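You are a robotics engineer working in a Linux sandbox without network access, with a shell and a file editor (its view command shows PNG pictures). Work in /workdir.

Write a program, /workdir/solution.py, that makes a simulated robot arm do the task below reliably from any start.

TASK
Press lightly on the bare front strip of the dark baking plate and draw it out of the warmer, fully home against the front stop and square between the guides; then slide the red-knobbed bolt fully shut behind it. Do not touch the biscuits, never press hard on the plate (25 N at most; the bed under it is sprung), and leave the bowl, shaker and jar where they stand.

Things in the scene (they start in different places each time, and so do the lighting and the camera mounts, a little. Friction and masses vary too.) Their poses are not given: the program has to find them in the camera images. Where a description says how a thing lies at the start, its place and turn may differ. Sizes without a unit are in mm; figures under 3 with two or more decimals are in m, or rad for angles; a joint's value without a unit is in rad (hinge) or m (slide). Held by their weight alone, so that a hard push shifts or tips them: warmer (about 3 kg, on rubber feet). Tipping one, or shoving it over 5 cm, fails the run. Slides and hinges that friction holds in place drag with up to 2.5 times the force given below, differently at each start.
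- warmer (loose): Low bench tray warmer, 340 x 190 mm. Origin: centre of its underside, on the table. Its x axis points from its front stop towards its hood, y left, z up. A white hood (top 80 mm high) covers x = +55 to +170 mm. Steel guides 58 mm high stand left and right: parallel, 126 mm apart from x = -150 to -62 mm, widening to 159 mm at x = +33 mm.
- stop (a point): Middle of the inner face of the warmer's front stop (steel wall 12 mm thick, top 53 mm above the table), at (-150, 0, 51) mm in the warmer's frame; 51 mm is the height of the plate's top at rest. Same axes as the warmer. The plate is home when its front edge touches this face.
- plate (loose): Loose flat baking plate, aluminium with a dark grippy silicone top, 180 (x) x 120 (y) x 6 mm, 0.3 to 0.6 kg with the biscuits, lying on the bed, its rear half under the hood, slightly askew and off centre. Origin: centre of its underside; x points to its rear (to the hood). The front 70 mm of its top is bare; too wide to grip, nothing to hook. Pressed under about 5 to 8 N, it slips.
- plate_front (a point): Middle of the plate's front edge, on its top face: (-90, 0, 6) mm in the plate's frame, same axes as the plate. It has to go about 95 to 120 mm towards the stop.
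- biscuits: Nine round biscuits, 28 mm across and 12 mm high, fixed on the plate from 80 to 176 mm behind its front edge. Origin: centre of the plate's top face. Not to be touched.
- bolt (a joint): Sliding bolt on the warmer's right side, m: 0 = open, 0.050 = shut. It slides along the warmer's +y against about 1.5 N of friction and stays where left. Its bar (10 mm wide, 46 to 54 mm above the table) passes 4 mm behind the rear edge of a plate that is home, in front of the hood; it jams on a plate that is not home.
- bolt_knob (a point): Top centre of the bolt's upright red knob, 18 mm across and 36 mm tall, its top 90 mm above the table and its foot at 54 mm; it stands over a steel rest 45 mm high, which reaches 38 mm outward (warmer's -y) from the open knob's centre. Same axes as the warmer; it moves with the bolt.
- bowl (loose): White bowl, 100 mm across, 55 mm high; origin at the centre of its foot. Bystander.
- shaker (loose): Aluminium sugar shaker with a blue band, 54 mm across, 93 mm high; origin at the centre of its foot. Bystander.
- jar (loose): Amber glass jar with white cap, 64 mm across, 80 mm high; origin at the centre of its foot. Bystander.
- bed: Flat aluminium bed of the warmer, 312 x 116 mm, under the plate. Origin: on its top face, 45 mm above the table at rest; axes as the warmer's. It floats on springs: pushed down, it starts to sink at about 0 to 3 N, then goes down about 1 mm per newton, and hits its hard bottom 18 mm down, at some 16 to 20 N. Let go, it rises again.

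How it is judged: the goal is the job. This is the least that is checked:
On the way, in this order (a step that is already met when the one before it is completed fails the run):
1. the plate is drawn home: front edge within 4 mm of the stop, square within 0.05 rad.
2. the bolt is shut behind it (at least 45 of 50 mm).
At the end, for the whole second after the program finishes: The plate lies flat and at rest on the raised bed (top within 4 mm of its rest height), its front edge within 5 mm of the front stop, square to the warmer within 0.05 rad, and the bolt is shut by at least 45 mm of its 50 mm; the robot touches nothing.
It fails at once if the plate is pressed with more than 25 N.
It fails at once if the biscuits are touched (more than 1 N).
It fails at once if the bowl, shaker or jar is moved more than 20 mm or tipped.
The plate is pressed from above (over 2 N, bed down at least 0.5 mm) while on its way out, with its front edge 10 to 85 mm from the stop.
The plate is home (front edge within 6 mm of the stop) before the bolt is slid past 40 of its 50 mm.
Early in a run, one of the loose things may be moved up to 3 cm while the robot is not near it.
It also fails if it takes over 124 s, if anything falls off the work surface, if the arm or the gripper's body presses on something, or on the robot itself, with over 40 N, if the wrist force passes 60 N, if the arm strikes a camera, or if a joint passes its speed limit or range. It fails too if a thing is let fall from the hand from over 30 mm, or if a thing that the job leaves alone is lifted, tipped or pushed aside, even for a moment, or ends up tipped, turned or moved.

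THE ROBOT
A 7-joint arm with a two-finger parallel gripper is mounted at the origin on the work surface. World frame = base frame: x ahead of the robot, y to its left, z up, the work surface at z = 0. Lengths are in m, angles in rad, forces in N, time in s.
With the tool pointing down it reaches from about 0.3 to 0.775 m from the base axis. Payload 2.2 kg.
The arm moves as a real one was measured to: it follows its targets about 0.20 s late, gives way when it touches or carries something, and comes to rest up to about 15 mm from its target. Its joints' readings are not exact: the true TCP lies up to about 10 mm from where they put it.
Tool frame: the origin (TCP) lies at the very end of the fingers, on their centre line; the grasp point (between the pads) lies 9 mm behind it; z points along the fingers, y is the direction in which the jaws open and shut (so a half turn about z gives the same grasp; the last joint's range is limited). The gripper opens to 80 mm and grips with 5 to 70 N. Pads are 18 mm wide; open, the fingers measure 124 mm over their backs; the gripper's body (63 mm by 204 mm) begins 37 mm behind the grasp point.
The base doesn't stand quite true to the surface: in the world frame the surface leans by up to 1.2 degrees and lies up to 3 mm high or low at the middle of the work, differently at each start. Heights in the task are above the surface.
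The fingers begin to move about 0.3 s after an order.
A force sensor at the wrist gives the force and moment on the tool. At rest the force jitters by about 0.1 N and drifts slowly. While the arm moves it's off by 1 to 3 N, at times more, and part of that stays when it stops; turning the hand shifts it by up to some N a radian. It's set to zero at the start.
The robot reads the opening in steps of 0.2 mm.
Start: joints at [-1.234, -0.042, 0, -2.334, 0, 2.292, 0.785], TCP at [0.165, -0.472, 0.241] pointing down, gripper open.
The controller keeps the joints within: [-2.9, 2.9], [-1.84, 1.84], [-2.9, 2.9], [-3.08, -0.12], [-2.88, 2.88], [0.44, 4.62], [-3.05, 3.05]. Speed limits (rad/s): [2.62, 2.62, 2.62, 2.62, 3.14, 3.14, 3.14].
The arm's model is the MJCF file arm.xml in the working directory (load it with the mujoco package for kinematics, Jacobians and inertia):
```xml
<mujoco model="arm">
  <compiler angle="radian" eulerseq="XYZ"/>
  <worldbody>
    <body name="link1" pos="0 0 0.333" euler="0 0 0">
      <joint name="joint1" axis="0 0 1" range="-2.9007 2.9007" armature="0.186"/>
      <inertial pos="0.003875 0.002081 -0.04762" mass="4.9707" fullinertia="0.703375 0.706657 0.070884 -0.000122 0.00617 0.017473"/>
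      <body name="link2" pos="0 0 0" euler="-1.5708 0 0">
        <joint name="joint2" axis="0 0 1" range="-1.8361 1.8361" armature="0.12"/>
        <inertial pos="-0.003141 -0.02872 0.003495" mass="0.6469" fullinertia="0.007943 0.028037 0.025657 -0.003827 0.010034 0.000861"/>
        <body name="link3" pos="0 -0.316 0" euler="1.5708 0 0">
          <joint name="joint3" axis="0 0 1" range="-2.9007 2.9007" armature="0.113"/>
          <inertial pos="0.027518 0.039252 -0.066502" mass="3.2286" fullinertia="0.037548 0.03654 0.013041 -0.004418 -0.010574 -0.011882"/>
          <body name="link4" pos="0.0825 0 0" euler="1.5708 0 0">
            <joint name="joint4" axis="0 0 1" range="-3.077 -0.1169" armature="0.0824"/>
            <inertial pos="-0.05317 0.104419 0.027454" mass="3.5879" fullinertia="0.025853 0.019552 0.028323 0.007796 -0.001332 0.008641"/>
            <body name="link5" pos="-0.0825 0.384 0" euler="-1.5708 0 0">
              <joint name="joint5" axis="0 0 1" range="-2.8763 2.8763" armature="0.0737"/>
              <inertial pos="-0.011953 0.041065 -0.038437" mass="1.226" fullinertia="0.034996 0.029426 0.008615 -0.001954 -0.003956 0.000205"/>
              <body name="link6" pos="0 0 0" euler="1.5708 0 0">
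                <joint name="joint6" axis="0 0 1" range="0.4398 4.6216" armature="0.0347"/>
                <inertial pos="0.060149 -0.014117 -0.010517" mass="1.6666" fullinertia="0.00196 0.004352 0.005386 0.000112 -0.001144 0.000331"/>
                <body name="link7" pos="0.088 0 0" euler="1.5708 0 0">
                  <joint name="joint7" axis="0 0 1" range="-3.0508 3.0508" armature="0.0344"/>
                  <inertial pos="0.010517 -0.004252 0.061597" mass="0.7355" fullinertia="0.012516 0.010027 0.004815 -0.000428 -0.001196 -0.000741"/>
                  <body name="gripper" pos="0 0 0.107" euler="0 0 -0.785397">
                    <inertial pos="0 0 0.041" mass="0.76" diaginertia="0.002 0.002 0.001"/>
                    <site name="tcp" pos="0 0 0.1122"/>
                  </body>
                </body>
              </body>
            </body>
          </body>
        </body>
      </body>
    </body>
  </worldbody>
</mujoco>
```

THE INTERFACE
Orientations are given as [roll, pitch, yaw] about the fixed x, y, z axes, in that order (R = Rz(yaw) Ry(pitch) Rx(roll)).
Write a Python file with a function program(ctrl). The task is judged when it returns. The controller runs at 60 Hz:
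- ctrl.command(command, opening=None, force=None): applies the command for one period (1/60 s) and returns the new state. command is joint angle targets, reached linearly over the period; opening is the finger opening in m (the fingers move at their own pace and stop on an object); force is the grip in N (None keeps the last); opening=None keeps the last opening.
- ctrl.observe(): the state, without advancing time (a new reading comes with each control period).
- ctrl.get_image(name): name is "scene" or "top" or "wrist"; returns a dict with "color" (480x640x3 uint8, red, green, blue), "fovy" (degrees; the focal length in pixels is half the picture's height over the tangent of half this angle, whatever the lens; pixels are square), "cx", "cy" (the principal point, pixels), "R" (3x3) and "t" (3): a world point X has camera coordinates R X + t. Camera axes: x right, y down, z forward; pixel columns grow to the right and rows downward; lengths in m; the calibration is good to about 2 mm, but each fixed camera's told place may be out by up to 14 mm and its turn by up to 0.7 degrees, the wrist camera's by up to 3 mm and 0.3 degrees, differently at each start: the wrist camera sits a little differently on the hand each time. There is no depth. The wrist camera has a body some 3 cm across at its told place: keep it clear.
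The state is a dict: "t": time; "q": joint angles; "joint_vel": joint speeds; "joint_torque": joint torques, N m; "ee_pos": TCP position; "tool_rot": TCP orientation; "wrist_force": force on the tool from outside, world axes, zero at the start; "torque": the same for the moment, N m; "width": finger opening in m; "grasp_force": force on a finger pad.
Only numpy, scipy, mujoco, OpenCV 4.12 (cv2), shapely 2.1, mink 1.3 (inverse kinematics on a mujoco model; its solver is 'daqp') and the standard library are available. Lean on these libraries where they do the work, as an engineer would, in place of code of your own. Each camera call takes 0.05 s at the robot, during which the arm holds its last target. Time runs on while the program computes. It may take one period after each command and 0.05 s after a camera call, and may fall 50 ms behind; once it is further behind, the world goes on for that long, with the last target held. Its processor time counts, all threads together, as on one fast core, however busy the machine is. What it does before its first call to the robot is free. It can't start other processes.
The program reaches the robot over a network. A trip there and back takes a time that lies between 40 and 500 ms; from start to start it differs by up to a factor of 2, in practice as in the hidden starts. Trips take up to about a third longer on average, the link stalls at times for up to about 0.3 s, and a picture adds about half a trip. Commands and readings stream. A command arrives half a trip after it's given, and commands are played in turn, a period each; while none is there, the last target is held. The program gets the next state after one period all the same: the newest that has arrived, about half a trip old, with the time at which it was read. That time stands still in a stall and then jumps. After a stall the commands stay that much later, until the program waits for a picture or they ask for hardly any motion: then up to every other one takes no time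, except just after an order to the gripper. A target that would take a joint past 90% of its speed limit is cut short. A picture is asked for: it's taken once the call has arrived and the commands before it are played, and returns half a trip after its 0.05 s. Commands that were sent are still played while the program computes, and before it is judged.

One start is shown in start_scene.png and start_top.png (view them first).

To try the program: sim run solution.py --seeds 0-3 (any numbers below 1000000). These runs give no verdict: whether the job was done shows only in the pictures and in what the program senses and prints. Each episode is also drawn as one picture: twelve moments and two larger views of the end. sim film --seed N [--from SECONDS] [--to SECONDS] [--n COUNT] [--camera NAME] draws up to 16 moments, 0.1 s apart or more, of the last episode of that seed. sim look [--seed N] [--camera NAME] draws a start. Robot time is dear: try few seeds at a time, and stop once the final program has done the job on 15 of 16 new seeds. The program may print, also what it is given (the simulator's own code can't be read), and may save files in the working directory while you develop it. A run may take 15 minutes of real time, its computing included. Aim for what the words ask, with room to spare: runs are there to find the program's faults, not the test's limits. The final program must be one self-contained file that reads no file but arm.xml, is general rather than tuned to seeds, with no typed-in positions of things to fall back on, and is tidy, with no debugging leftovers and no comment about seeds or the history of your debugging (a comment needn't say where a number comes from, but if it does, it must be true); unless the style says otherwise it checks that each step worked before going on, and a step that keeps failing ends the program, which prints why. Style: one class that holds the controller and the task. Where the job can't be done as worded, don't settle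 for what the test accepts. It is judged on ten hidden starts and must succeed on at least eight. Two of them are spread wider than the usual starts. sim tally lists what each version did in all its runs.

View /workdir/start_scene.png

View /workdir/start_top.png

```bash
cd /workdir; ls -la; sim --help; sim run --help; sim look --help; sim film --help; nproc; python -V
```

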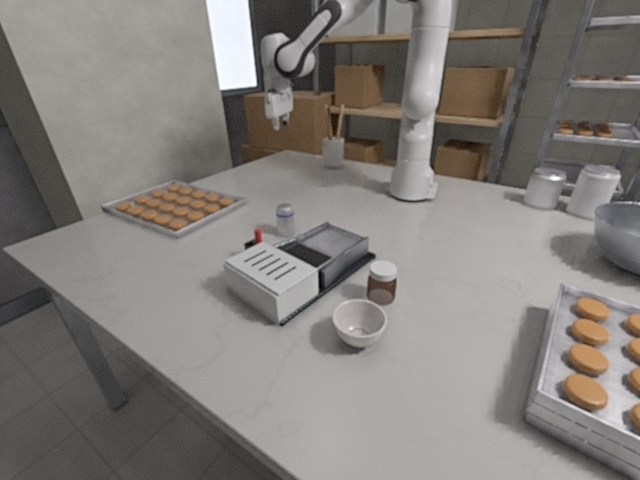

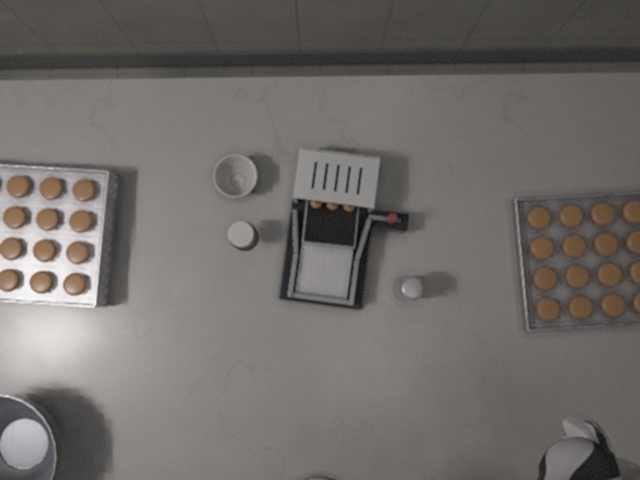

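```text
total 772
drwxr-xr-x  3 agent agent   4096 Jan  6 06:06 .
drwxr-xr-x 23 root  root    4096 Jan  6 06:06 ..
-rw-r--r--  1 agent agent   2539 Jan  1  1970 arm.xml
drwxr-xr-x  2 agent agent   4096 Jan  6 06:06 pics
-rw-r--r--  1 agent agent 409478 Jan  1  1970 start_scene.png
-rw-r--r--  1 agent agent 364276 Jan  1  1970 start_top.png
usage: sim [-h] {run,look,film,tally} ...

positional arguments:
  {run,look,film,tally}

options:
  -h, --help            show this help message and exit
usage: sim run [-h] [--seeds SEEDS] [--film] program

positional arguments:
  program

options:
  -h, --help     show this help message and exit
  --seeds SEEDS
  --film
usage: sim look [-h] [--seed SEED] [--camera CAMERA]

options:
  -h, --help       show this help message and exit
  --seed SEED
  --camera CAMERA
usage: sim film [-h] [--seed SEED] [--from START] [--to STOP] [--n N]
                [--camera CAMERA]

options:
  -h, --help       show this help message and exit
  --seed SEED
  --from START
  --to STOP
  --n N
  --camera CAMERA
4
Python 3.13.15
```

```bash
cd /workdir; for s in 1 2 3; do sim look --seed $s; done; sim look --seed 1 --camera wrist; ls pics; sim tally
```

```text
picture: /workdir/pics/look_1.png
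picture: /workdir/pics/look_2.png
picture: /workdir/pics/look_3.png
picture: /workdir/pics/look_4.png
look_1.png
look_2.png
look_3.png
look_4.png
no runs yet
```

View /workdir/pics/look_1.png

View /workdir/pics/look_2.png

View /workdir/pics/look_4.png

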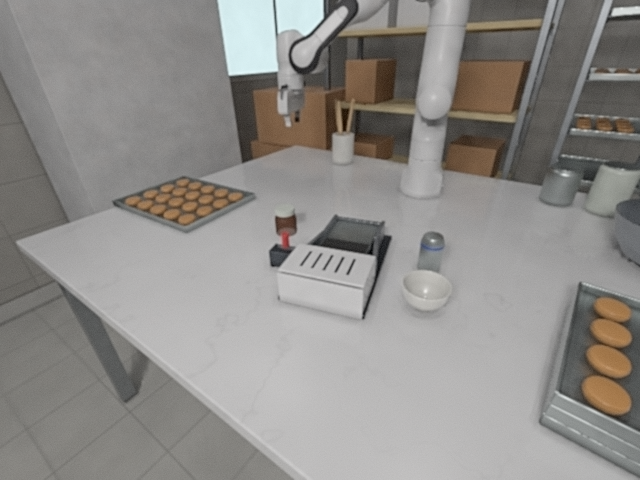

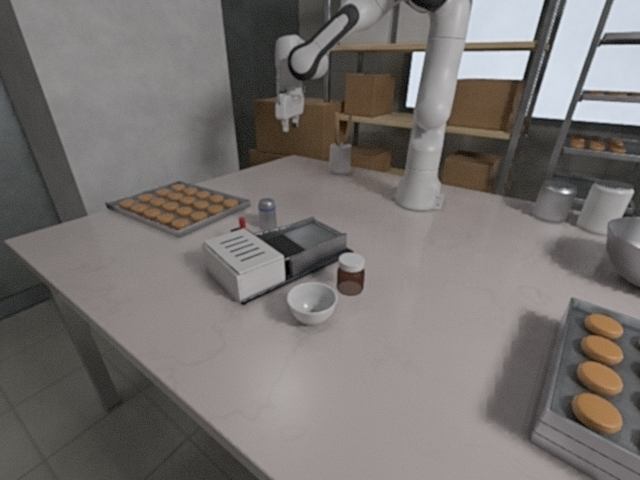

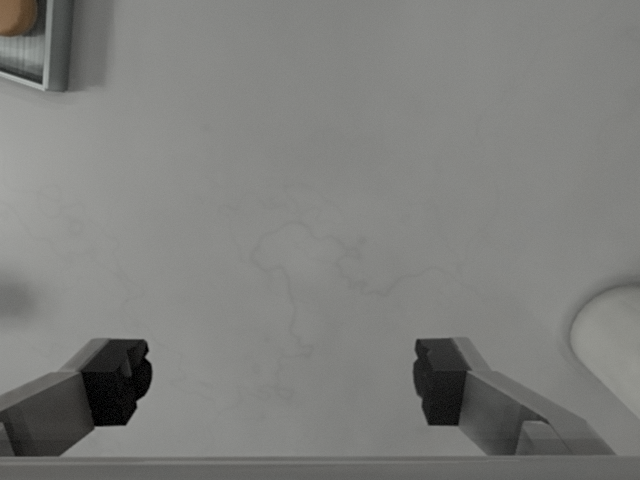

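```bash
cd /workdir; mkdir -p dev/top; for s in $(seq 0 23); do f=$(sim look --seed $s --camera top | awk '{print $2}'); cp $f dev/top/$s.png; done; python -c "
import cv2,numpy as np
ims=[cv2.imread(f'dev/top/{s}.png') for s in range(24)]
print(ims[0].shape)
ims=[i[90:390,170:490] for i in ims]
cv2.imwrite('dev/m.png',np.vstack([np.hstack(ims[r*6:r*6+6]) for r in range(4)]))"
```

View /workdir/dev/m.png

```text
(480, 640, 3)
```

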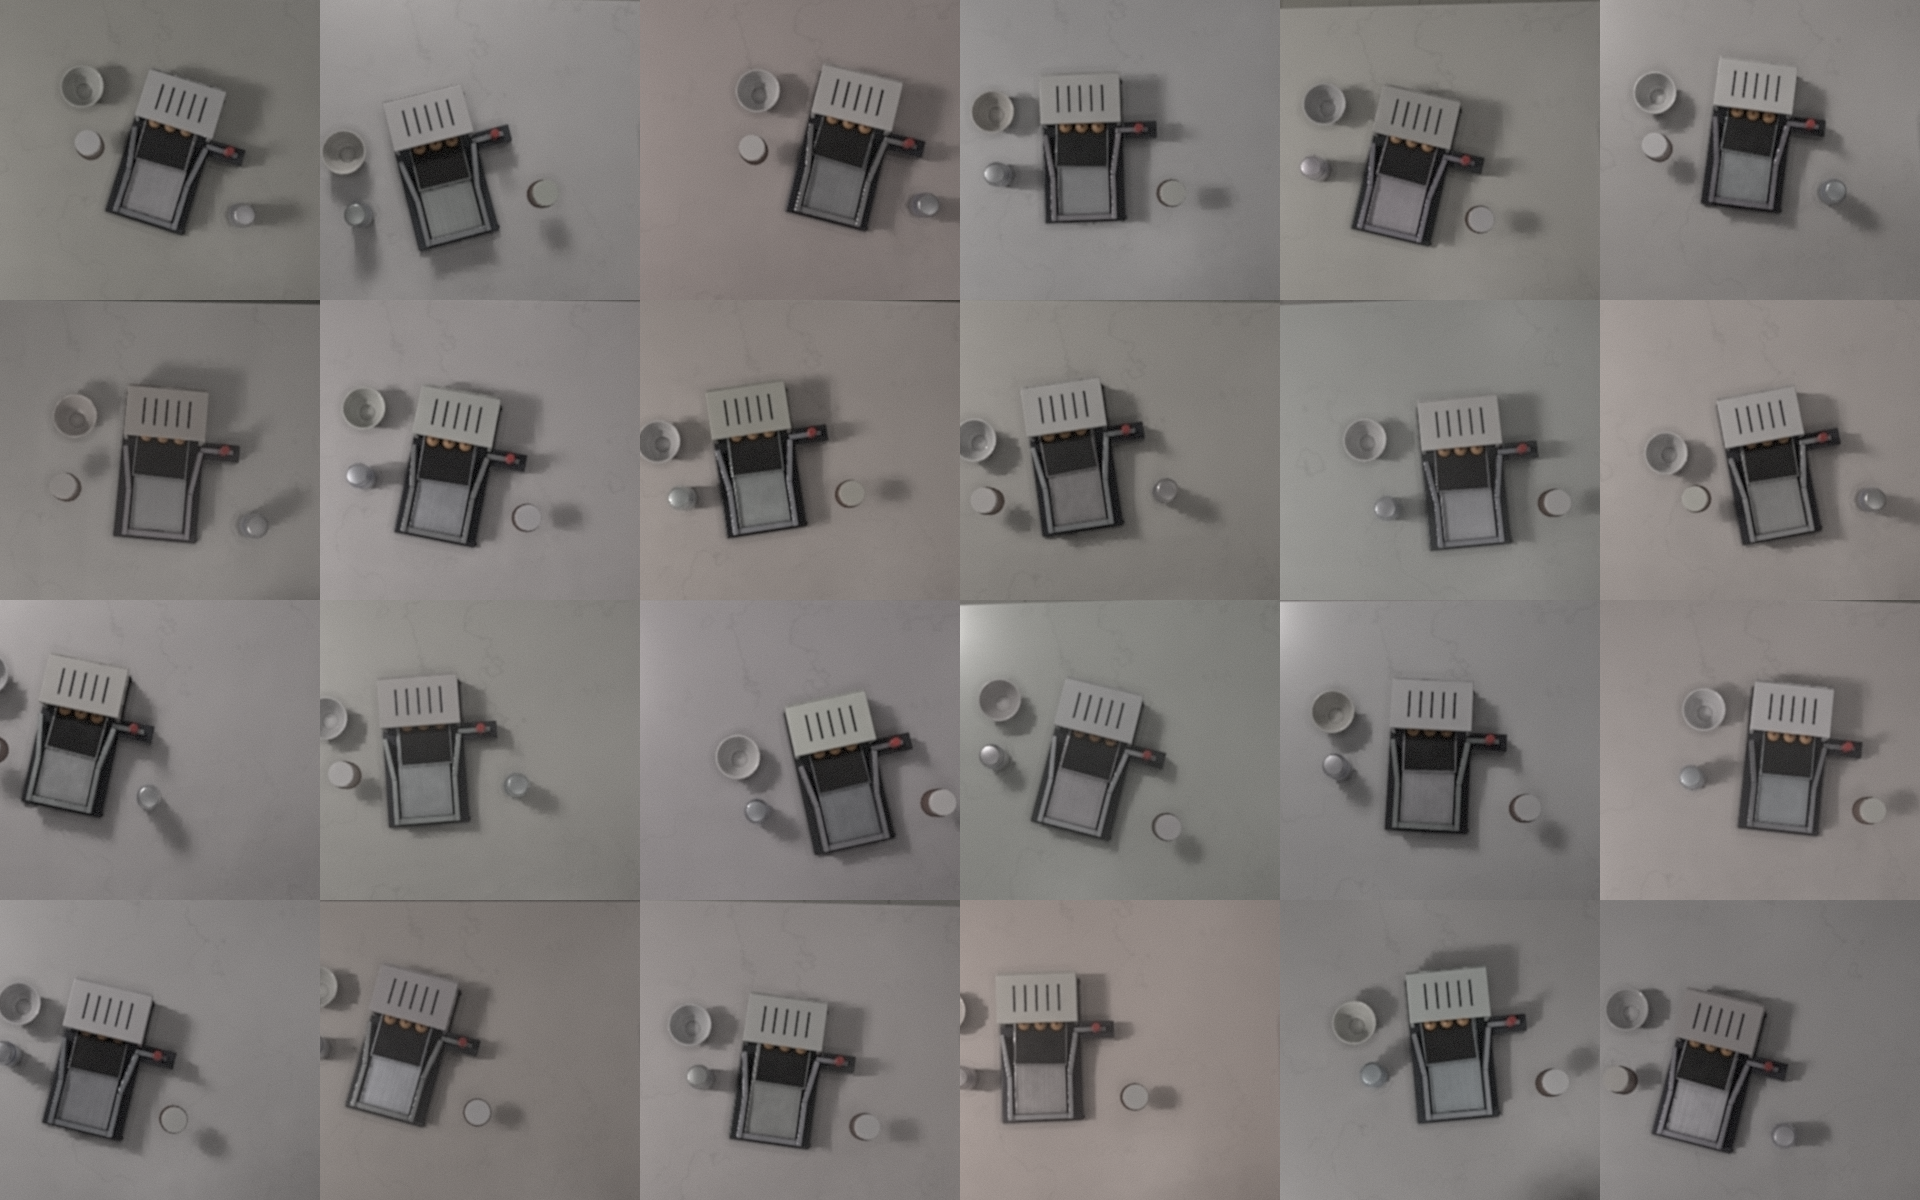

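```bash
cd /workdir; cat > dev/explore.py <<'E'
import numpy as np, mujoco, pickle, time
from scipy.spatial.transform import Rotation as Ro
m=mujoco.MjModel.from_xml_path('arm.xml'); d=mujoco.MjData(m)
def fk(q):
    d.qpos[:]=q; mujoco.mj_kinematics(m,d); mujoco.mj_comPos(m,d)
    return d.site_xpos[0].copy(), d.site_xmat[0].reshape(3,3).copy()
def ik(p,R,q):
    q=q.copy()
    for i in range(50):
        a,B=fk(q); e=np.r_[p-a,Ro.from_matrix(R@B.T).as_rotvec()]
        if np.abs(e).max()<1e-6: break
        J=np.zeros((6,7)); mujoco.mj_jacSite(m,d,J[:3],J[3:],0); J[:,2]=0
        q+=np.clip(np.linalg.lstsq(J,e,rcond=None)[0],-.3,.3)
    return q
def down(y): return Ro.from_euler('xyz',[np.pi,0,y]).as_matrix()
def program(c):
    log=[];ims=[]
    s=c.observe(); q=np.array(s['q']); print(s)
    def shot(n):
        im=c.get_image(n); ims.append((n,im,c.observe()))
    for n in('top','scene','wrist'): shot(n)
    def go(p,y,T,op=None):
        nonlocal q
        q1=ik(np.array(p),down(y),q); n=int(T*60)
        for i in range(n+70):
            u=min(1,(i+1)/n); u=u**3*(10-15*u+6*u*u); qc=q+(q1-q)*u
            log.append((qc,c.command(qc,opening=op)))
        q=q1; s=log[-1][1]; print(p,np.round(s['ee_pos']-np.array(p),4),np.round(s['wrist_force'],2),s['t'])
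    go([.48,0,.30],0,3); shot('wrist'); shot('top'); shot('scene')
    go([.50,0,.20],0,1.5,0.0); shot('wrist')
    go([.50,-.1,.20],0,1.5,0.04); shot('wrist')
    go([.58,-.06,.15],-.3,1.5,0.0); shot('wrist')
    go([.42,0.05,.16],-.3,1.5,0.08); shot('wrist'); shot('scene')
    pickle.dump((log,ims),open('dev/ex.pkl','wb'))
E
sim run dev/explore.py --seeds 0
python -c "
import pickle,cv2,numpy as np
np.set_printoptions(precision=4,suppress=True)
log,ims=pickle.load(open('dev/ex.pkl','rb'))
from scipy.spatial.transform import Rotation as Ro
for n,im,s in ims:
  C=-im['R'].T@im['t']; print(n,im['fovy'],im['cx'],im['cy'],C, list(im))
  if n=='wrist':
    R=Ro.from_euler('xyz',s['tool_rot']).as_matrix(); print(R.T@(C-s['ee_pos']), (im['R']@R).ravel())
w=[i['color'][...,::-1] for n,i,s in ims if n=='wrist'][1:]+[ims[-1][1]['color'][...,::-1]]
cv2.imwrite('dev/m.png',np.vstack([np.hstack(w[:3]),np.hstack(w[3:])]))
"
```

View /workdir/dev/m.png

```text
seed 0: ran (22.7 s)
  peaks (forces smoothed over 0.04 s; joint_speed as a share of its limit): {'wrist_N': 1.84, 'joint_speed': 0.3}
  printed:
    {'t': 0.0, 'q': array([-1.23410640e+00, -3.89374215e-02,  1.26652561e-04, -2.33428282e+00,
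            3.78964214e-08,  2.29235051e+00,  7.85412172e-01]), 'joint_vel': array([-1.05624703e-03, -1.73281459e-04, -1.02370532e-03, -6.49512200e-05,
            3.29251209e-04,  1.27627355e-03,  1.37768543e-04]), 'joint_torque': array([ -0.13201393, -26.95960527,  -0.10961446,  21.0373339 ,
             0.46630445,   2.36874364,   0.05398924]), 'ee_pos': array([ 0.16514212, -0.47162172,  0.23977093]), 'tool_rot': array([ 3.14158771e+00,  2.99489491e-03, -1.23399505e+00]), 'wrist_force': array([0., 0., 0.]), 'torque': array([-0.00401732, -0.00259855, -0.00604269]), 'grasp_force': 0.0, 'width': 0.080524}
    [0.48, 0, 0.3] [ 0.0031 -0.0004 -0.0082] [-1.19 -0.62  0.02] 5.7083
    [0.5, 0, 0.2] [-0.0015 -0.0002 -0.0016] [-1.13 -0.59  0.15] 10.2833
    [0.5, -0.1, 0.2] [-0.0062  0.0031 -0.0019] [-1.05 -0.33  0.06] 13.5833
    [0.58, -0.06, 0.15] [-0.0069 -0.0019 -0.0016] [-1.23 -0.02 -0.03] 16.8083
    [0.42, 0.05, 0.16] [ 0.0021 -0.0022 -0.0051] [-0.66 -0.04  0.11] 20.0333
seed 0 drawn, picture: /workdir/pics/film_1_0.png
1 run
top 49.24029817577623 314.34178727863116 249.2419544223854 [ 0.4658 -0.0367  1.2352] ['color', 'fovy', 'cx', 'cy', 'R', 't']
scene 72.95565065768801 322.30755972337874 240.6858288455301 [1.166  0.3368 0.4708] ['color', 'fovy', 'cx', 'cy', 'R', 't']
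wrist 67.96102968613044 318.74057850736506 237.42956371351673 [ 0.1789 -0.5382  0.3325] ['color', 'fovy', 'cx', 'cy', 'R', 't']
[ 0.0671  0.009  -0.0929] [ 0.0001  1.      0.0009 -0.9497  0.0004 -0.3131 -0.3131 -0.0009  0.9497]
wrist 67.96102968613044 318.74057850736506 237.42956371351673 [ 0.55   -0.0094  0.3849] ['color', 'fovy', 'cx', 'cy', 'R', 't']
[ 0.0671  0.009  -0.0929] [ 0.0001  1.      0.0009 -0.9497  0.0004 -0.3132 -0.3132 -0.0008  0.9497]
top 49.24029817577623 314.34178727863116 249.2419544223854 [ 0.4658 -0.0367  1.2352] ['color', 'fovy', 'cx', 'cy', 'R', 't']
scene 72.95565065768801 322.30755972337874 240.6858288455301 [1.166  0.3368 0.4708] ['color', 'fovy', 'cx', 'cy', 'R', 't']
wrist 67.96102968613044 318.74057850736506 237.42956371351673 [ 0.5671 -0.0095  0.2902] ['color', 'fovy', 'cx', 'cy', 'R', 't']
[ 0.0671  0.0091 -0.0929] [ 0.0001  1.      0.0009 -0.9497  0.0004 -0.3131 -0.3131 -0.0009  0.9497]
wrist 67.96102968613044 318.74057850736506 237.42956371351673 [ 0.5619 -0.1072  0.2902] ['color', 'fovy', 'cx', 'cy', 'R', 't']
[ 0.0671  0.009  -0.0929] [ 0.0001  1.      0.0009 -0.9497  0.0004 -0.3132 -0.3132 -0.0008  0.9497]
wrist 67.96102968613044 318.74057850736506 237.42956371351673 [ 0.636  -0.0898  0.2404] ['color', 'fovy', 'cx', 'cy', 'R', 't']
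[ 0.0671  0.0091 -0.0929] [ 0.0001  1.      0.0009 -0.9497  0.0004 -0.3131 -0.3131 -0.0008  0.9497]
wrist 67.96102968613044 318.74057850736506 237.42956371351673 [0.4859 0.0204 0.2465] ['color', 'fovy', 'cx', 'cy', 'R', 't']
[ 0.0671  0.0091 -0.0929] [ 0.0001  1.      0.0009 -0.9497  0.0004 -0.3132 -0.3132 -0.0009  0.9497]
scene 72.95565065768801 322.30755972337874 240.6858288455301 [1.166  0.3368 0.4708] ['color', 'fovy', 'cx', 'cy', 'R', 't']
```

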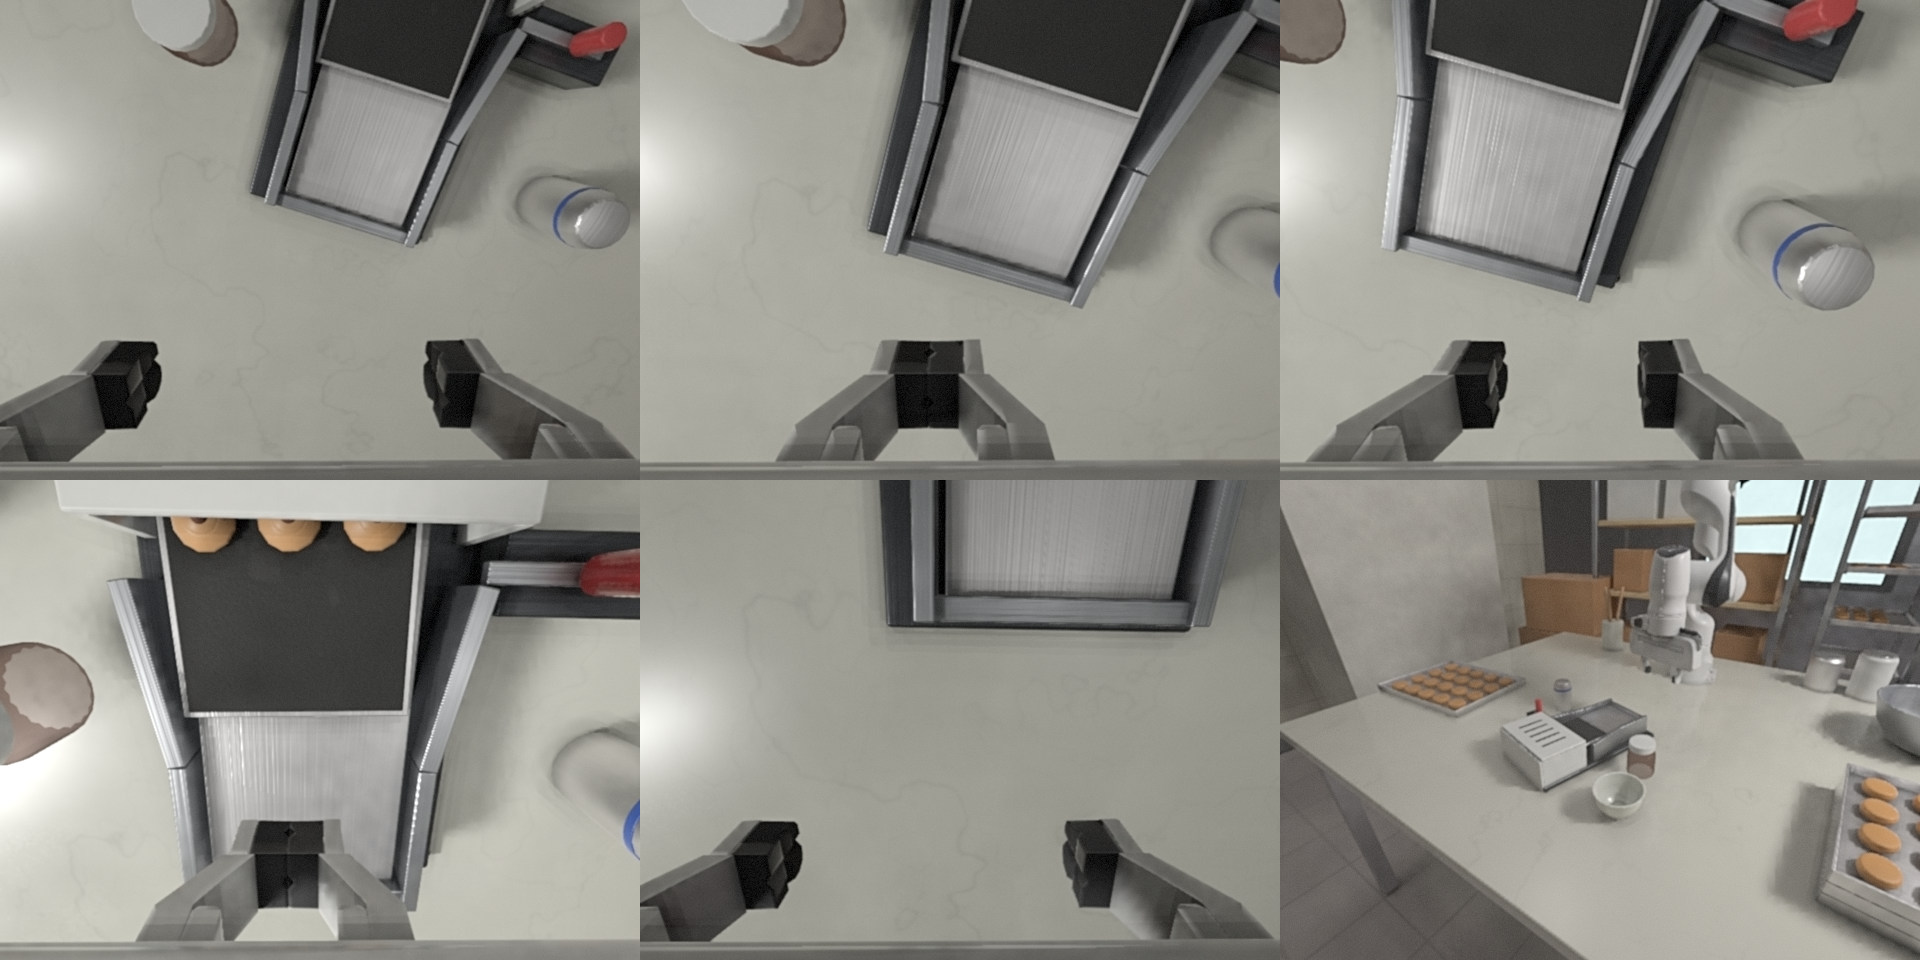

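```bash
cd /workdir; cat > dev/rect.py <<'E'
import pickle,cv2,numpy as np
def proj(im,P):
    f=240/np.tan(np.radians(im['fovy'])/2); X=P@im['R'].T+im['t']
    return X[...,:2]/X[...,2:]*f+[im['cx'],im['cy']]
def rect(im,x,y,yaw,z,res=.0005):
    xs=np.arange(.2,-.2,-res); ys=np.arange(.12,-.2,-res)
    X,Y=np.meshgrid(xs,ys,indexing='ij'); c,s=np.cos(yaw),np.sin(yaw)
    uv=proj(im,np.stack([x+c*X-s*Y,y+s*X+c*Y,X*0+z],-1)).astype('f4')
    o=cv2.remap(im['color'][...,::-1],uv[...,0],uv[...,1],cv2.INTER_CUBIC)
    for v in range(-150,200,50):
        r=int((.2-v/1e3)/res); o[r,::4]=(0,255,0); cv2.putText(o,str(v),(0,r),0,.4,(0,255,255))
    for v in range(-150,120,50):
        r=int((.12-v/1e3)/res); o[::4,r]=(0,255,0); cv2.putText(o,str(v),(r,12),0,.4,(0,255,255))
    return o
if __name__=='__main__':
    log,ims=pickle.load(open('dev/ex.pkl','rb'))
    a=(.622,-.066,-.31)
    cv2.imwrite('dev/m.png',np.hstack([rect(ims[0][1],*a,.08),rect(ims[3][1],*a,.058),rect(ims[8][1],*a,.058)]))
    import matplotlib; matplotlib.use('Agg'); import matplotlib.pyplot as P
E
python dev/rect.py; python -c "
import pickle,numpy as np
np.set_printoptions(precision=4,suppress=True,linewidth=150)
log,ims=pickle.load(open('dev/ex.pkl','rb'))
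for q,s in log[::15]: print(round(s['t'],2),(s['q']-q)*1e3//1,s['wrist_force'].round(1))
"
```

View /workdir/dev/m.png

```text
1.61 [ 0.  0. -1.  0. -1.  0. -1.] [0.  0.  0.1]
1.92 [-8.  0. -1. -1.  0.  0.  0.] [ 0.1 -0.1  0. ]
2.16 [-48.   5.  -1.  -1.   0.   5.  -1.] [-0.1  0.2 -0.2]
2.36 [-136.   17.    0.   -2.   -1.   16.    0.] [-0.4  0.2 -0.3]
2.64 [-244.   32.    4.   -3.    0.   32.   -1.] [-0.6 -0.3 -0.2]
2.91 [-333.   51.    8.   -4.   -1.   52.    0.] [-0.2 -0.8 -0.4]
3.1 [-430.   69.   10.   -5.   -1.   74.    0.] [0.1 0.6 0.3]
3.41 [-424.   69.   14.   -6.   -1.   77.    1.] [0.4 1.2 0.5]
3.61 [-491.   75.   15.   -7.   -1.   83.    2.] [-1.4 -0.6 -1.8]
3.88 [-413.   69.   16.   -5.   -1.   75.    2.] [ 0.7 -0.3 -0.3]
4.13 [-310.   56.   16.   -5.   -1.   62.    2.] [-0.4 -2.2 -0.4]
4.34 [-217.   44.   16.   -5.   -1.   50.    2.] [-1.3 -0.3 -0.7]
4.6 [-105.   29.   16.   -5.   -1.   36.    2.] [-0.5  0.5 -0.1]
4.89 [-34.  19.  16.  -5.  -1.  27.   2.] [-1.  -0.1  0.1]
5.13 [-18.  17.  16.  -5.  -1.  24.   2.] [-1.5 -0.4 -0.3]
5.4 [-18.  17.  16.  -5.  -1.  24.   2.] [-1.3 -0.5 -0.1]
5.64 [-18.  17.  16.  -5.  -1.  24.   2.] [-1.2 -0.6 -0. ]
7.64 [-18.  16.  16.  -5.  -1.  23.   2.] [-1.2 -0.5  0. ]
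7.97 [-18.  -1.  16.  -1.  -1.   2.   2.] [-1.2 -0.6 -0. ]
8.19 [-18. -49.  16.  10.  -1. -57.   2.] [-1.2 -0.5  0.1]
8.47 [ -18. -112.   16.   24.    0. -134.    2.] [-1.4 -0.6  0.4]
8.71 [ -18. -143.   16.   31.    0. -182.    2.] [-1.3 -1.   1.2]
8.91 [ -18. -124.   16.   26.    0. -163.    2.] [-1.3 -0.9  0.2]
9.22 [-18. -53.  16.  12.   0. -79.   2.] [-1.5 -1.1 -0.6]
9.45 [-18. -10.  16.   6.   0. -33.   2.] [-1.2 -0.4 -0. ]
9.72 [-18.   5.  16.   6.   0. -18.   2.] [-1.3 -0.6 -0.2]
9.89 [-18.   5.  16.   6.   0. -18.   2.] [-1.3 -0.7  0.1]
10.22 [-18.   5.  16.   6.   0. -18.   2.] [-1.2 -0.7  0.1]
11.09 [-15.   5.  16.   6.   0. -18.   5.] [-1.2 -0.6  0.2]
11.35 [ 12.   1.  16.   1.   0. -16.  32.] [-1.2 -0.7  0.1]
11.61 [ 65.  -6.  16.  -8.   0. -14.  85.] [-1.4 -0.6  0.2]
11.86 [122. -14.   8. -18.   0. -11. 141.] [-1.4 -0.2  0.1]
12.11 [125. -19.   4. -25.   0.  -8. 144.] [-0.9 -0.2  0.1]
12.33 [ 82. -20.   2. -27.   0.  -6. 101.] [-1.  -0.   0.5]
12.6 [ 26. -15.   2. -21.   0.  -6.  45.] [-0.9 -0.   0.3]
12.84 [  3. -11.   2. -16.   0.  -6.  22.] [-1.2 -0.5  0.1]
13.05 [  1. -10.   2. -15.   0.  -6.  18.] [-1.  -0.5  0. ]
13.33 [  1. -10.   2. -15.   0.  -6.  18.] [-1.1 -0.4 -0. ]
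14.12 [  1. -10.   2. -15.   0.  -6.  18.] [-1.  -0.5  0.1]
14.38 [ -3. -21.   2. -26.   0.  -8.   1.] [-1.1 -0.4 -0. ]
14.65 [-21. -72.   2. -70.   0. -14. -71.] [-1.1 -0.4  0. ]
14.89 [ -48. -150.    2. -138.    0.  -24. -187.] [-1.3 -0.6  0.1]
15.13 [ -72. -203.    2. -184.    0.  -29. -275.] [-2.5 -0.5  0.2]
15.39 [ -66. -188.    3. -172.    0.  -25. -250.] [-1.  -1.2  0.4]
15.57 [ -47. -138.    4. -129.    0.  -18. -177.] [-1.2 -1.   0.4]
15.82 [-22. -63.   4. -66.   0.  -9. -80.] [-0.7 -0.1 -0.1]
16.12 [-10. -14.   4. -23.   0.  -6. -25.] [-0.7  0.  -0.1]
16.38 [ -9.  -9.   4. -16.   0.  -6. -19.] [-1.4 -0.3  0.2]
16.66 [ -9.  -9.   4. -16.   0.  -6. -19.] [-1.1 -0.1  0. ]
17.48 [-10.  -8.   4. -15.   0.  -6. -19.] [-1.1 -0.  -0. ]
17.73 [-29.  27.   4.  32.   0. -17. -38.] [-1.2 -0.1 -0.1]
17.93 [-80. 123.   4. 159.   0. -48. -89.] [-1.1 -0.1  0. ]
18.22 [-139.  251.    4.  326.    0.  -90. -147.] [-1.  -1.5  0.1]
18.42 [-166.  333.    4.  425.    0. -113. -174.] [-1.5  0.1  0.2]
18.7 [-126.  280.    6.  350.   -1.  -97. -135.] [-0.  -0.6 -0.2]
18.97 [-60. 157.   7. 185.  -1. -58. -68.] [-1.3  0.4 -0.5]
19.18 [-24.  77.   7.  80.  -1. -33. -33.] [-2.   0.5  0.3]
19.48 [-13.  28.   7.  23.  -1. -19. -19.] [-1.3 -0.1 -0.2]
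19.67 [-13.  25.   7.  20.  -1. -17. -19.] [-0.8  0.2  0.1]
19.96 [-13.  25.   7.  20.  -1. -17. -19.] [-0.7  0.   0.2]
Traceback (most recent call last):
  File "/workdir/dev/rect.py", line 19, in <module>
    import matplotlib; matplotlib.use('Agg'); import matplotlib.pyplot as P
    ^^^^^^^^^^^^^^^^^
ModuleNotFoundError: No module named 'matplotlib'
```

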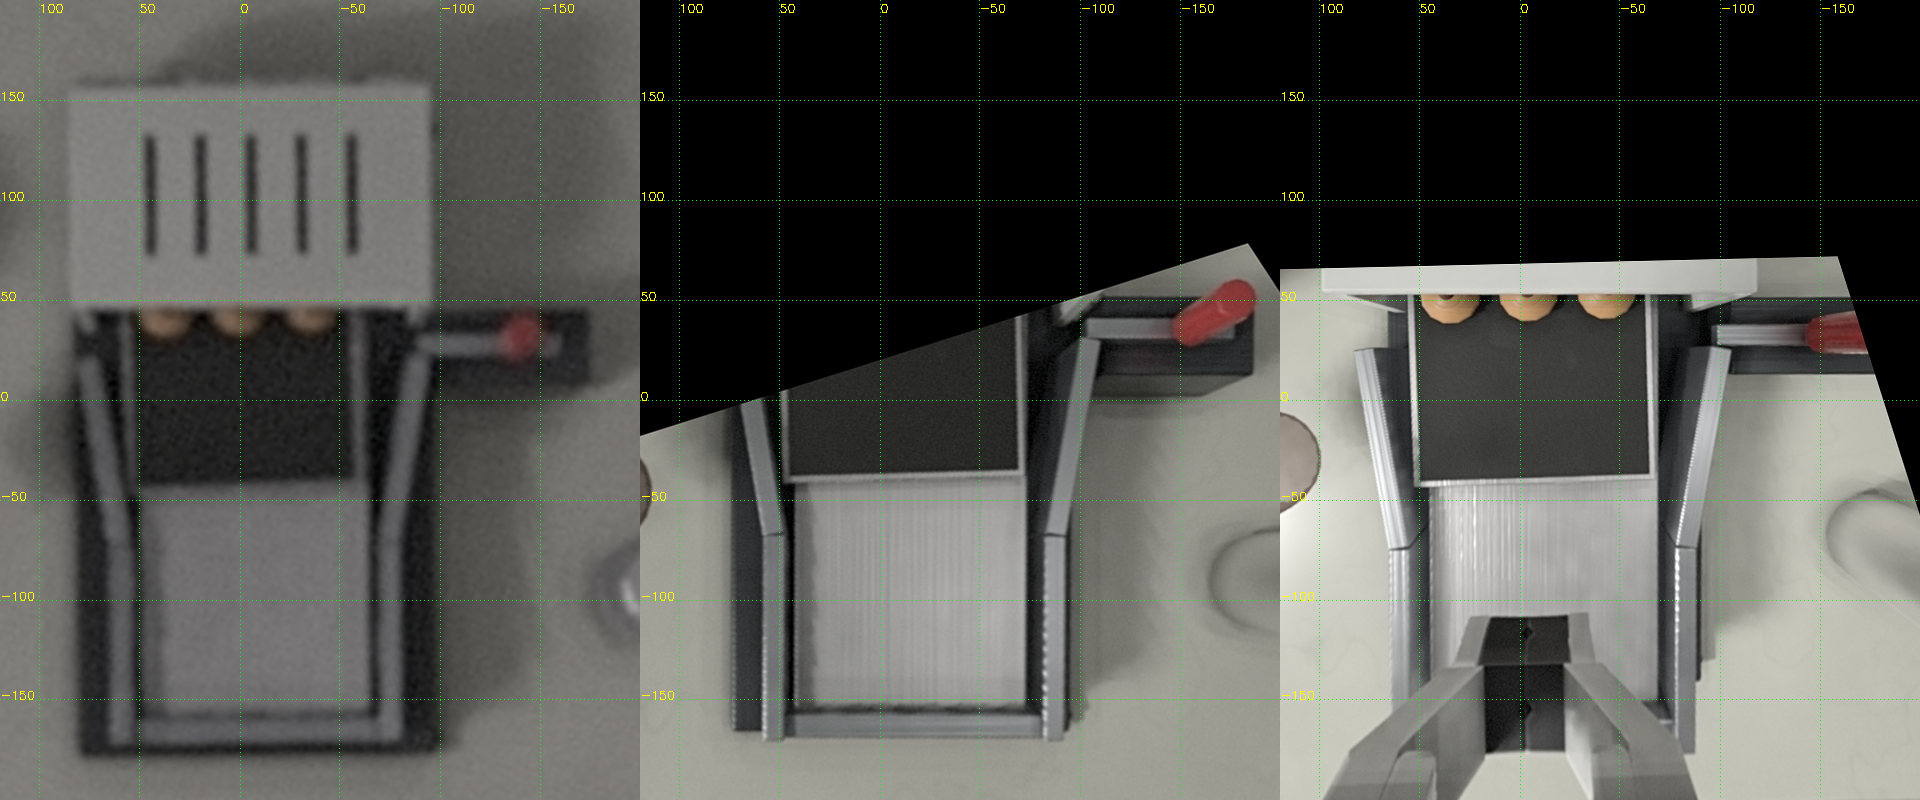

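```bash
cd /workdir; cat > dev/ident.py <<'E'
import pickle,numpy as np,mujoco
from scipy.optimize import least_squares
np.set_printoptions(precision=3,suppress=True,linewidth=170)
m=mujoco.MjModel.from_xml_path('arm.xml'); d=mujoco.MjData(m)
log,ims=pickle.load(open('dev/ex.pkl','rb'))
Q=np.array([q for q,s in log]); S=[s for q,s in log]
def JG(q):
    d.qpos[:]=q; mujoco.mj_forward(m,d); J=np.zeros((6,7)); mujoco.mj_jacSite(m,d,J[:3],J[3:],0); return J,d.qfrc_bias.copy()
for i in range(0,len(S),20):
    s=S[i];J,g=JG(s['q']); e=Q[i]-s['q']
    K=J.T@np.diag([750]*3+[15]*3)@J+np.diag([40,30,50,25,35,25,10])
    print(i,'v',s['joint_vel'].round(2),'tau',(s['joint_torque']-g).round(2),'Ke',(K@e).round(2))
E
python dev/ident.py
```

```text
0 v [-0. -0.  0. -0. -0. -0. -0.] tau [-0.04 -0.09 -0.13  0.23 -0.08  0.03 -0.  ] Ke [-0.  0. -0. -0.  0. -0.  0.]
20 v [ 0. -0. -0. -0.  0.  0. -0.] tau [-0.07 -0.07 -0.07  0.2   0.01  0.05 -0.01] Ke [ 3.96 -0.35  3.28  0.21  0.49 -0.03 -0.24]
40 v [ 0.    0.01  0.    0.    0.    0.   -0.  ] tau [ 0.57 -0.09  0.41  0.21  0.   -0.01 -0.01] Ke [24.33 -2.51 20.16  1.57  3.01 -0.07 -1.51]
60 v [ 0.2  -0.    0.01  0.   -0.    0.   -0.  ] tau [ 1.95 -0.82  1.15  0.58  0.   -0.07 -0.09] Ke [58.   -6.13 47.68  3.75  7.14 -0.34 -3.58]
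80 v [ 0.43 -0.01  0.01 -0.   -0.   -0.   -0.  ] tau [ 1.98 -2.31  1.2   1.34  0.09 -0.43 -0.03] Ke [ 91.25 -10.97  74.93   6.64  11.23  -0.74  -5.63]
100 v [ 0.67 -0.08  0.01  0.01  0.   -0.08 -0.  ] tau [ 1.63 -2.32  0.93  1.43  0.16 -0.58  0.13] Ke [101.91 -13.03  83.07   7.67  13.02  -1.3   -6.3 ]
120 v [ 0.6  -0.07  0.    0.   -0.   -0.08 -0.  ] tau [ 3.27 -2.29  1.9   1.54  0.08 -0.61 -0.12] Ke [114.33 -13.65  92.66   8.1   15.5   -1.51  -7.2 ]
140 v [ 0.75 -0.09  0.    0.   -0.   -0.09 -0.  ] tau [ 0.19 -2.34 -0.34  1.3   0.26 -0.59  0.25] Ke [ 82.44 -11.26  65.87   6.4   12.18  -1.5   -5.25]
160 v [ 0.57 -0.07  0.   -0.    0.   -0.07 -0.  ] tau [-0.05 -2.09 -0.68  1.29  0.22 -0.59  0.22] Ke [50.11 -8.22 39.23  4.72  7.85 -1.21 -3.24]
180 v [ 0.35 -0.05  0.   -0.    0.   -0.05  0.  ] tau [-0.29 -1.96 -1.19  1.25  0.13 -0.61  0.15] Ke [20.98 -5.41 15.55  3.15  3.36 -0.89 -1.38]
200 v [ 0.08 -0.01 -0.    0.   -0.   -0.01 -0.  ] tau [-0.05 -1.96 -1.27  1.1  -0.   -0.55 -0.04] Ke [ 2.56 -3.54  0.68  2.11  0.32 -0.65 -0.19]
220 v [ 0. -0. -0. -0.  0. -0. -0.] tau [ 0.53 -2.04 -1.05  1.18 -0.02 -0.57 -0.09] Ke [ 0.87 -3.36 -0.68  2.02  0.03 -0.61 -0.08]
240 v [ 0. -0. -0. -0.  0.  0. -0.] tau [ 0.5  -2.06 -1.12  1.13 -0.04 -0.61 -0.08] Ke [ 0.87 -3.37 -0.68  2.04  0.03 -0.6  -0.08]
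260 v [-0.  0. -0. -0. -0. -0. -0.] tau [ 0.57 -2.05 -1.1   1.14  0.01 -0.54 -0.15] Ke [ 0.87 -2.74 -0.67  1.63  0.04 -0.53 -0.08]
280 v [ 0. -0. -0.  0. -0.  0. -0.] tau [ 0.48 -2.01 -1.08  1.1  -0.01 -0.57 -0.03] Ke [ 0.88  5.95 -0.64 -3.94  0.05  0.47 -0.08]
300 v [-0.    0.03 -0.   -0.   -0.   -0.   -0.  ] tau [ 0.42  0.7  -1.16 -0.59  0.03  0.06 -0.02] Ke [  0.91  22.06  -0.58 -14.22   0.08   2.42  -0.09]
320 v [-0.    0.22  0.   -0.06  0.    0.26  0.  ] tau [ 0.44  0.25 -1.07 -0.31 -0.    0.54 -0.03] Ke [  0.93  26.32  -0.57 -16.38   0.08   3.41  -0.09]
340 v [ 0.    0.24  0.   -0.05 -0.    0.28  0.  ] tau [ 0.47 -0.26 -1.01 -0.17 -0.05  0.68 -0.1 ] Ke [ 0.89 14.3  -0.63 -8.67  0.02  1.96 -0.08]
360 v [-0.    0.13  0.   -0.01  0.    0.13  0.  ] tau [ 0.46 -1.17 -1.    0.25 -0.1   0.68 -0.08] Ke [ 0.82  1.51 -0.7  -0.39 -0.02  1.25 -0.08]
380 v [ 0. -0. -0.  0. -0.  0.  0.] tau [ 0.46 -0.6  -1.05  0.12 -0.02  0.66 -0.02] Ke [ 0.81 -1.16 -0.71  1.09 -0.03  1.05 -0.08]
400 v [ 0.  0.  0. -0. -0. -0. -0.] tau [ 0.39 -0.6  -1.12  0.09 -0.09  0.65 -0.12] Ke [ 0.81 -1.14 -0.71  1.05 -0.03  1.02 -0.08]
420 v [ 0. -0.  0. -0. -0. -0. -0.] tau [ 0.46 -0.58 -1.08  0.04  0.02  0.64 -0.  ] Ke [ 0.13 -1.14 -1.27  1.11 -0.13  1.04 -0.11]
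440 v [-0. -0.  0.  0. -0. -0. -0.] tau [ 0.49 -0.56 -1.01  0.08 -0.02  0.66 -0.06] Ke [-9.32 -1.22 -9.12  2.   -1.48  1.35 -0.53]
460 v [-0.    0.   -0.04 -0.   -0.    0.   -0.  ] tau [-1.24 -0.57 -1.56  0.25 -0.17  0.64 -0.41] Ke [-26.15  -1.34 -22.72   3.64  -3.92   1.9   -1.38]
480 v [-0.23 -0.   -0.01  0.    0.    0.01 -0.23] tau [-1.34 -0.25 -1.54  0.95 -0.19  0.59 -0.43] Ke [-29.02  -1.26 -24.46   4.75  -4.35   2.22  -1.65]
500 v [-0.23  0.02 -0.    0.02  0.    0.   -0.23] tau [-0.42 -0.14 -0.79  1.4  -0.24  0.63 -0.36] Ke [-14.47  -1.25 -12.19   4.69  -2.28   2.11  -1.07]
520 v [-0.06  0.01  0.    0.02  0.    0.   -0.07] tau [ 0.02 -0.22 -0.25  1.43 -0.17  0.54 -0.4 ] Ke [-1.57 -1.23 -1.46  3.55 -0.45  1.63 -0.5 ]
540 v [ 0.  0.  0.  0. -0.  0. -0.] tau [-0.51 -0.13 -0.53  1.39 -0.21  0.5  -0.39] Ke [-0.52 -1.29 -0.6   3.36 -0.29  1.54 -0.42]
560 v [-0. -0.  0.  0.  0. -0.  0.] tau [-0.48 -0.14 -0.52  1.4  -0.14  0.55 -0.45] Ke [-0.52 -1.27 -0.6   3.34 -0.28  1.54 -0.41]
580 v [ 0.  0.  0. -0. -0.  0. -0.] tau [-0.52 -0.21 -0.59  1.46 -0.13  0.55 -0.4 ] Ke [-0.26 -1.06 -0.39  3.66 -0.19  1.71 -0.28]
600 v [ 0.  0. -0.  0. -0. -0. -0.] tau [-0.49 -0.17 -0.55  1.45 -0.16  0.59 -0.34] Ke [3.38 2.05 2.5  8.05 1.15 4.11 1.5 ]
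620 v [ 0.    0.08  0.    0.08 -0.    0.01  0.03] tau [0.5  0.5  0.11 1.53 0.11 0.64 0.47] Ke [10.33  7.79  8.05 15.24  3.67  8.16  4.84]
640 v [0.09 0.25 0.   0.21 0.   0.04 0.38] tau [1.02 0.42 0.45 1.53 0.18 0.66 0.44] Ke [13.55 10.74 10.96 15.64  4.43  8.59  5.73]
660 v [ 0.12  0.33  0.    0.28 -0.    0.05  0.46] tau [ 0.58 -0.01  0.18  1.27  0.11  0.6   0.35] Ke [ 9.26  7.99  7.58 10.54  2.89  5.81  3.78]
680 v [ 0.04  0.15 -0.    0.14  0.    0.    0.16] tau [ 0.12 -1.1  -0.28  1.45  0.17  0.66  0.36] Ke [ 1.83 -0.54  1.25  5.05  0.58  2.34  0.85]
700 v [ 0.    0.    0.    0.01 -0.   -0.    0.01] tau [ 0.34 -0.37 -0.13  1.4   0.17  0.52  0.41] Ke [ 1.25 -1.8   0.75  3.68  0.3   1.64  0.41]
720 v [-0. -0.  0.  0. -0.  0.  0.] tau [ 0.35 -0.29 -0.12  1.34  0.22  0.54  0.35] Ke [ 1.27 -1.55  0.77  3.36  0.29  1.52  0.38]
740 v [-0. -0. -0.  0. -0.  0. -0.] tau [ 0.38 -0.34 -0.05  1.39  0.2   0.5   0.39] Ke [ 2.24 -1.64  1.64  2.53  0.4   1.24  0.41]
760 v [-0.  0.  0. -0. -0.  0.  0.] tau [ 0.39 -0.36 -0.06  1.34  0.17  0.51  0.42] Ke [15.8  -2.96 13.91 -8.97  1.98 -2.72  0.88]
780 v [ 0.09 -0.01  0.   -0.05 -0.    0.    0.09] tau [ 1.86 -2.45  1.24 -0.99  0.1   0.48  0.38] Ke [ 38.81  -5.73  34.71 -30.14   4.65  -9.99   1.65]
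800 v [ 0.22 -0.33  0.   -0.46  0.    0.11  0.22] tau [ 1.24 -3.23  0.74 -0.97  0.12  0.57  0.41] Ke [ 39.55  -6.81  34.88 -39.57   4.6  -13.04   1.83]
820 v [ 0.25 -0.48  0.   -0.64 -0.    0.15  0.25] tau [ 0.04 -1.87 -0.3  -0.5   0.14  0.61  0.42] Ke [ 15.68  -2.49  12.59 -25.14   1.79  -7.65   1.11]
840 v [ 0.11 -0.3   0.   -0.38  0.    0.09  0.11] tau [-0.08 -1.32 -0.66  0.4   0.2   0.68  0.35] Ke [ 3.15 -2.77  1.82 -6.49  0.48 -1.41  0.55]
860 v [-0.   -0.02 -0.   -0.01  0.    0.01  0.  ] tau [ 0.44 -1.65 -0.53 -0.3   0.11  0.59  0.38] Ke [ 1.08 -2.56  0.18  0.57  0.25  0.81  0.38]
880 v [-0.  0.  0. -0.  0. -0. -0.] tau [ 0.44 -1.78 -0.45 -0.34  0.14  0.69  0.39] Ke [ 1.08 -2.52  0.18  0.58  0.25  0.78  0.38]
```

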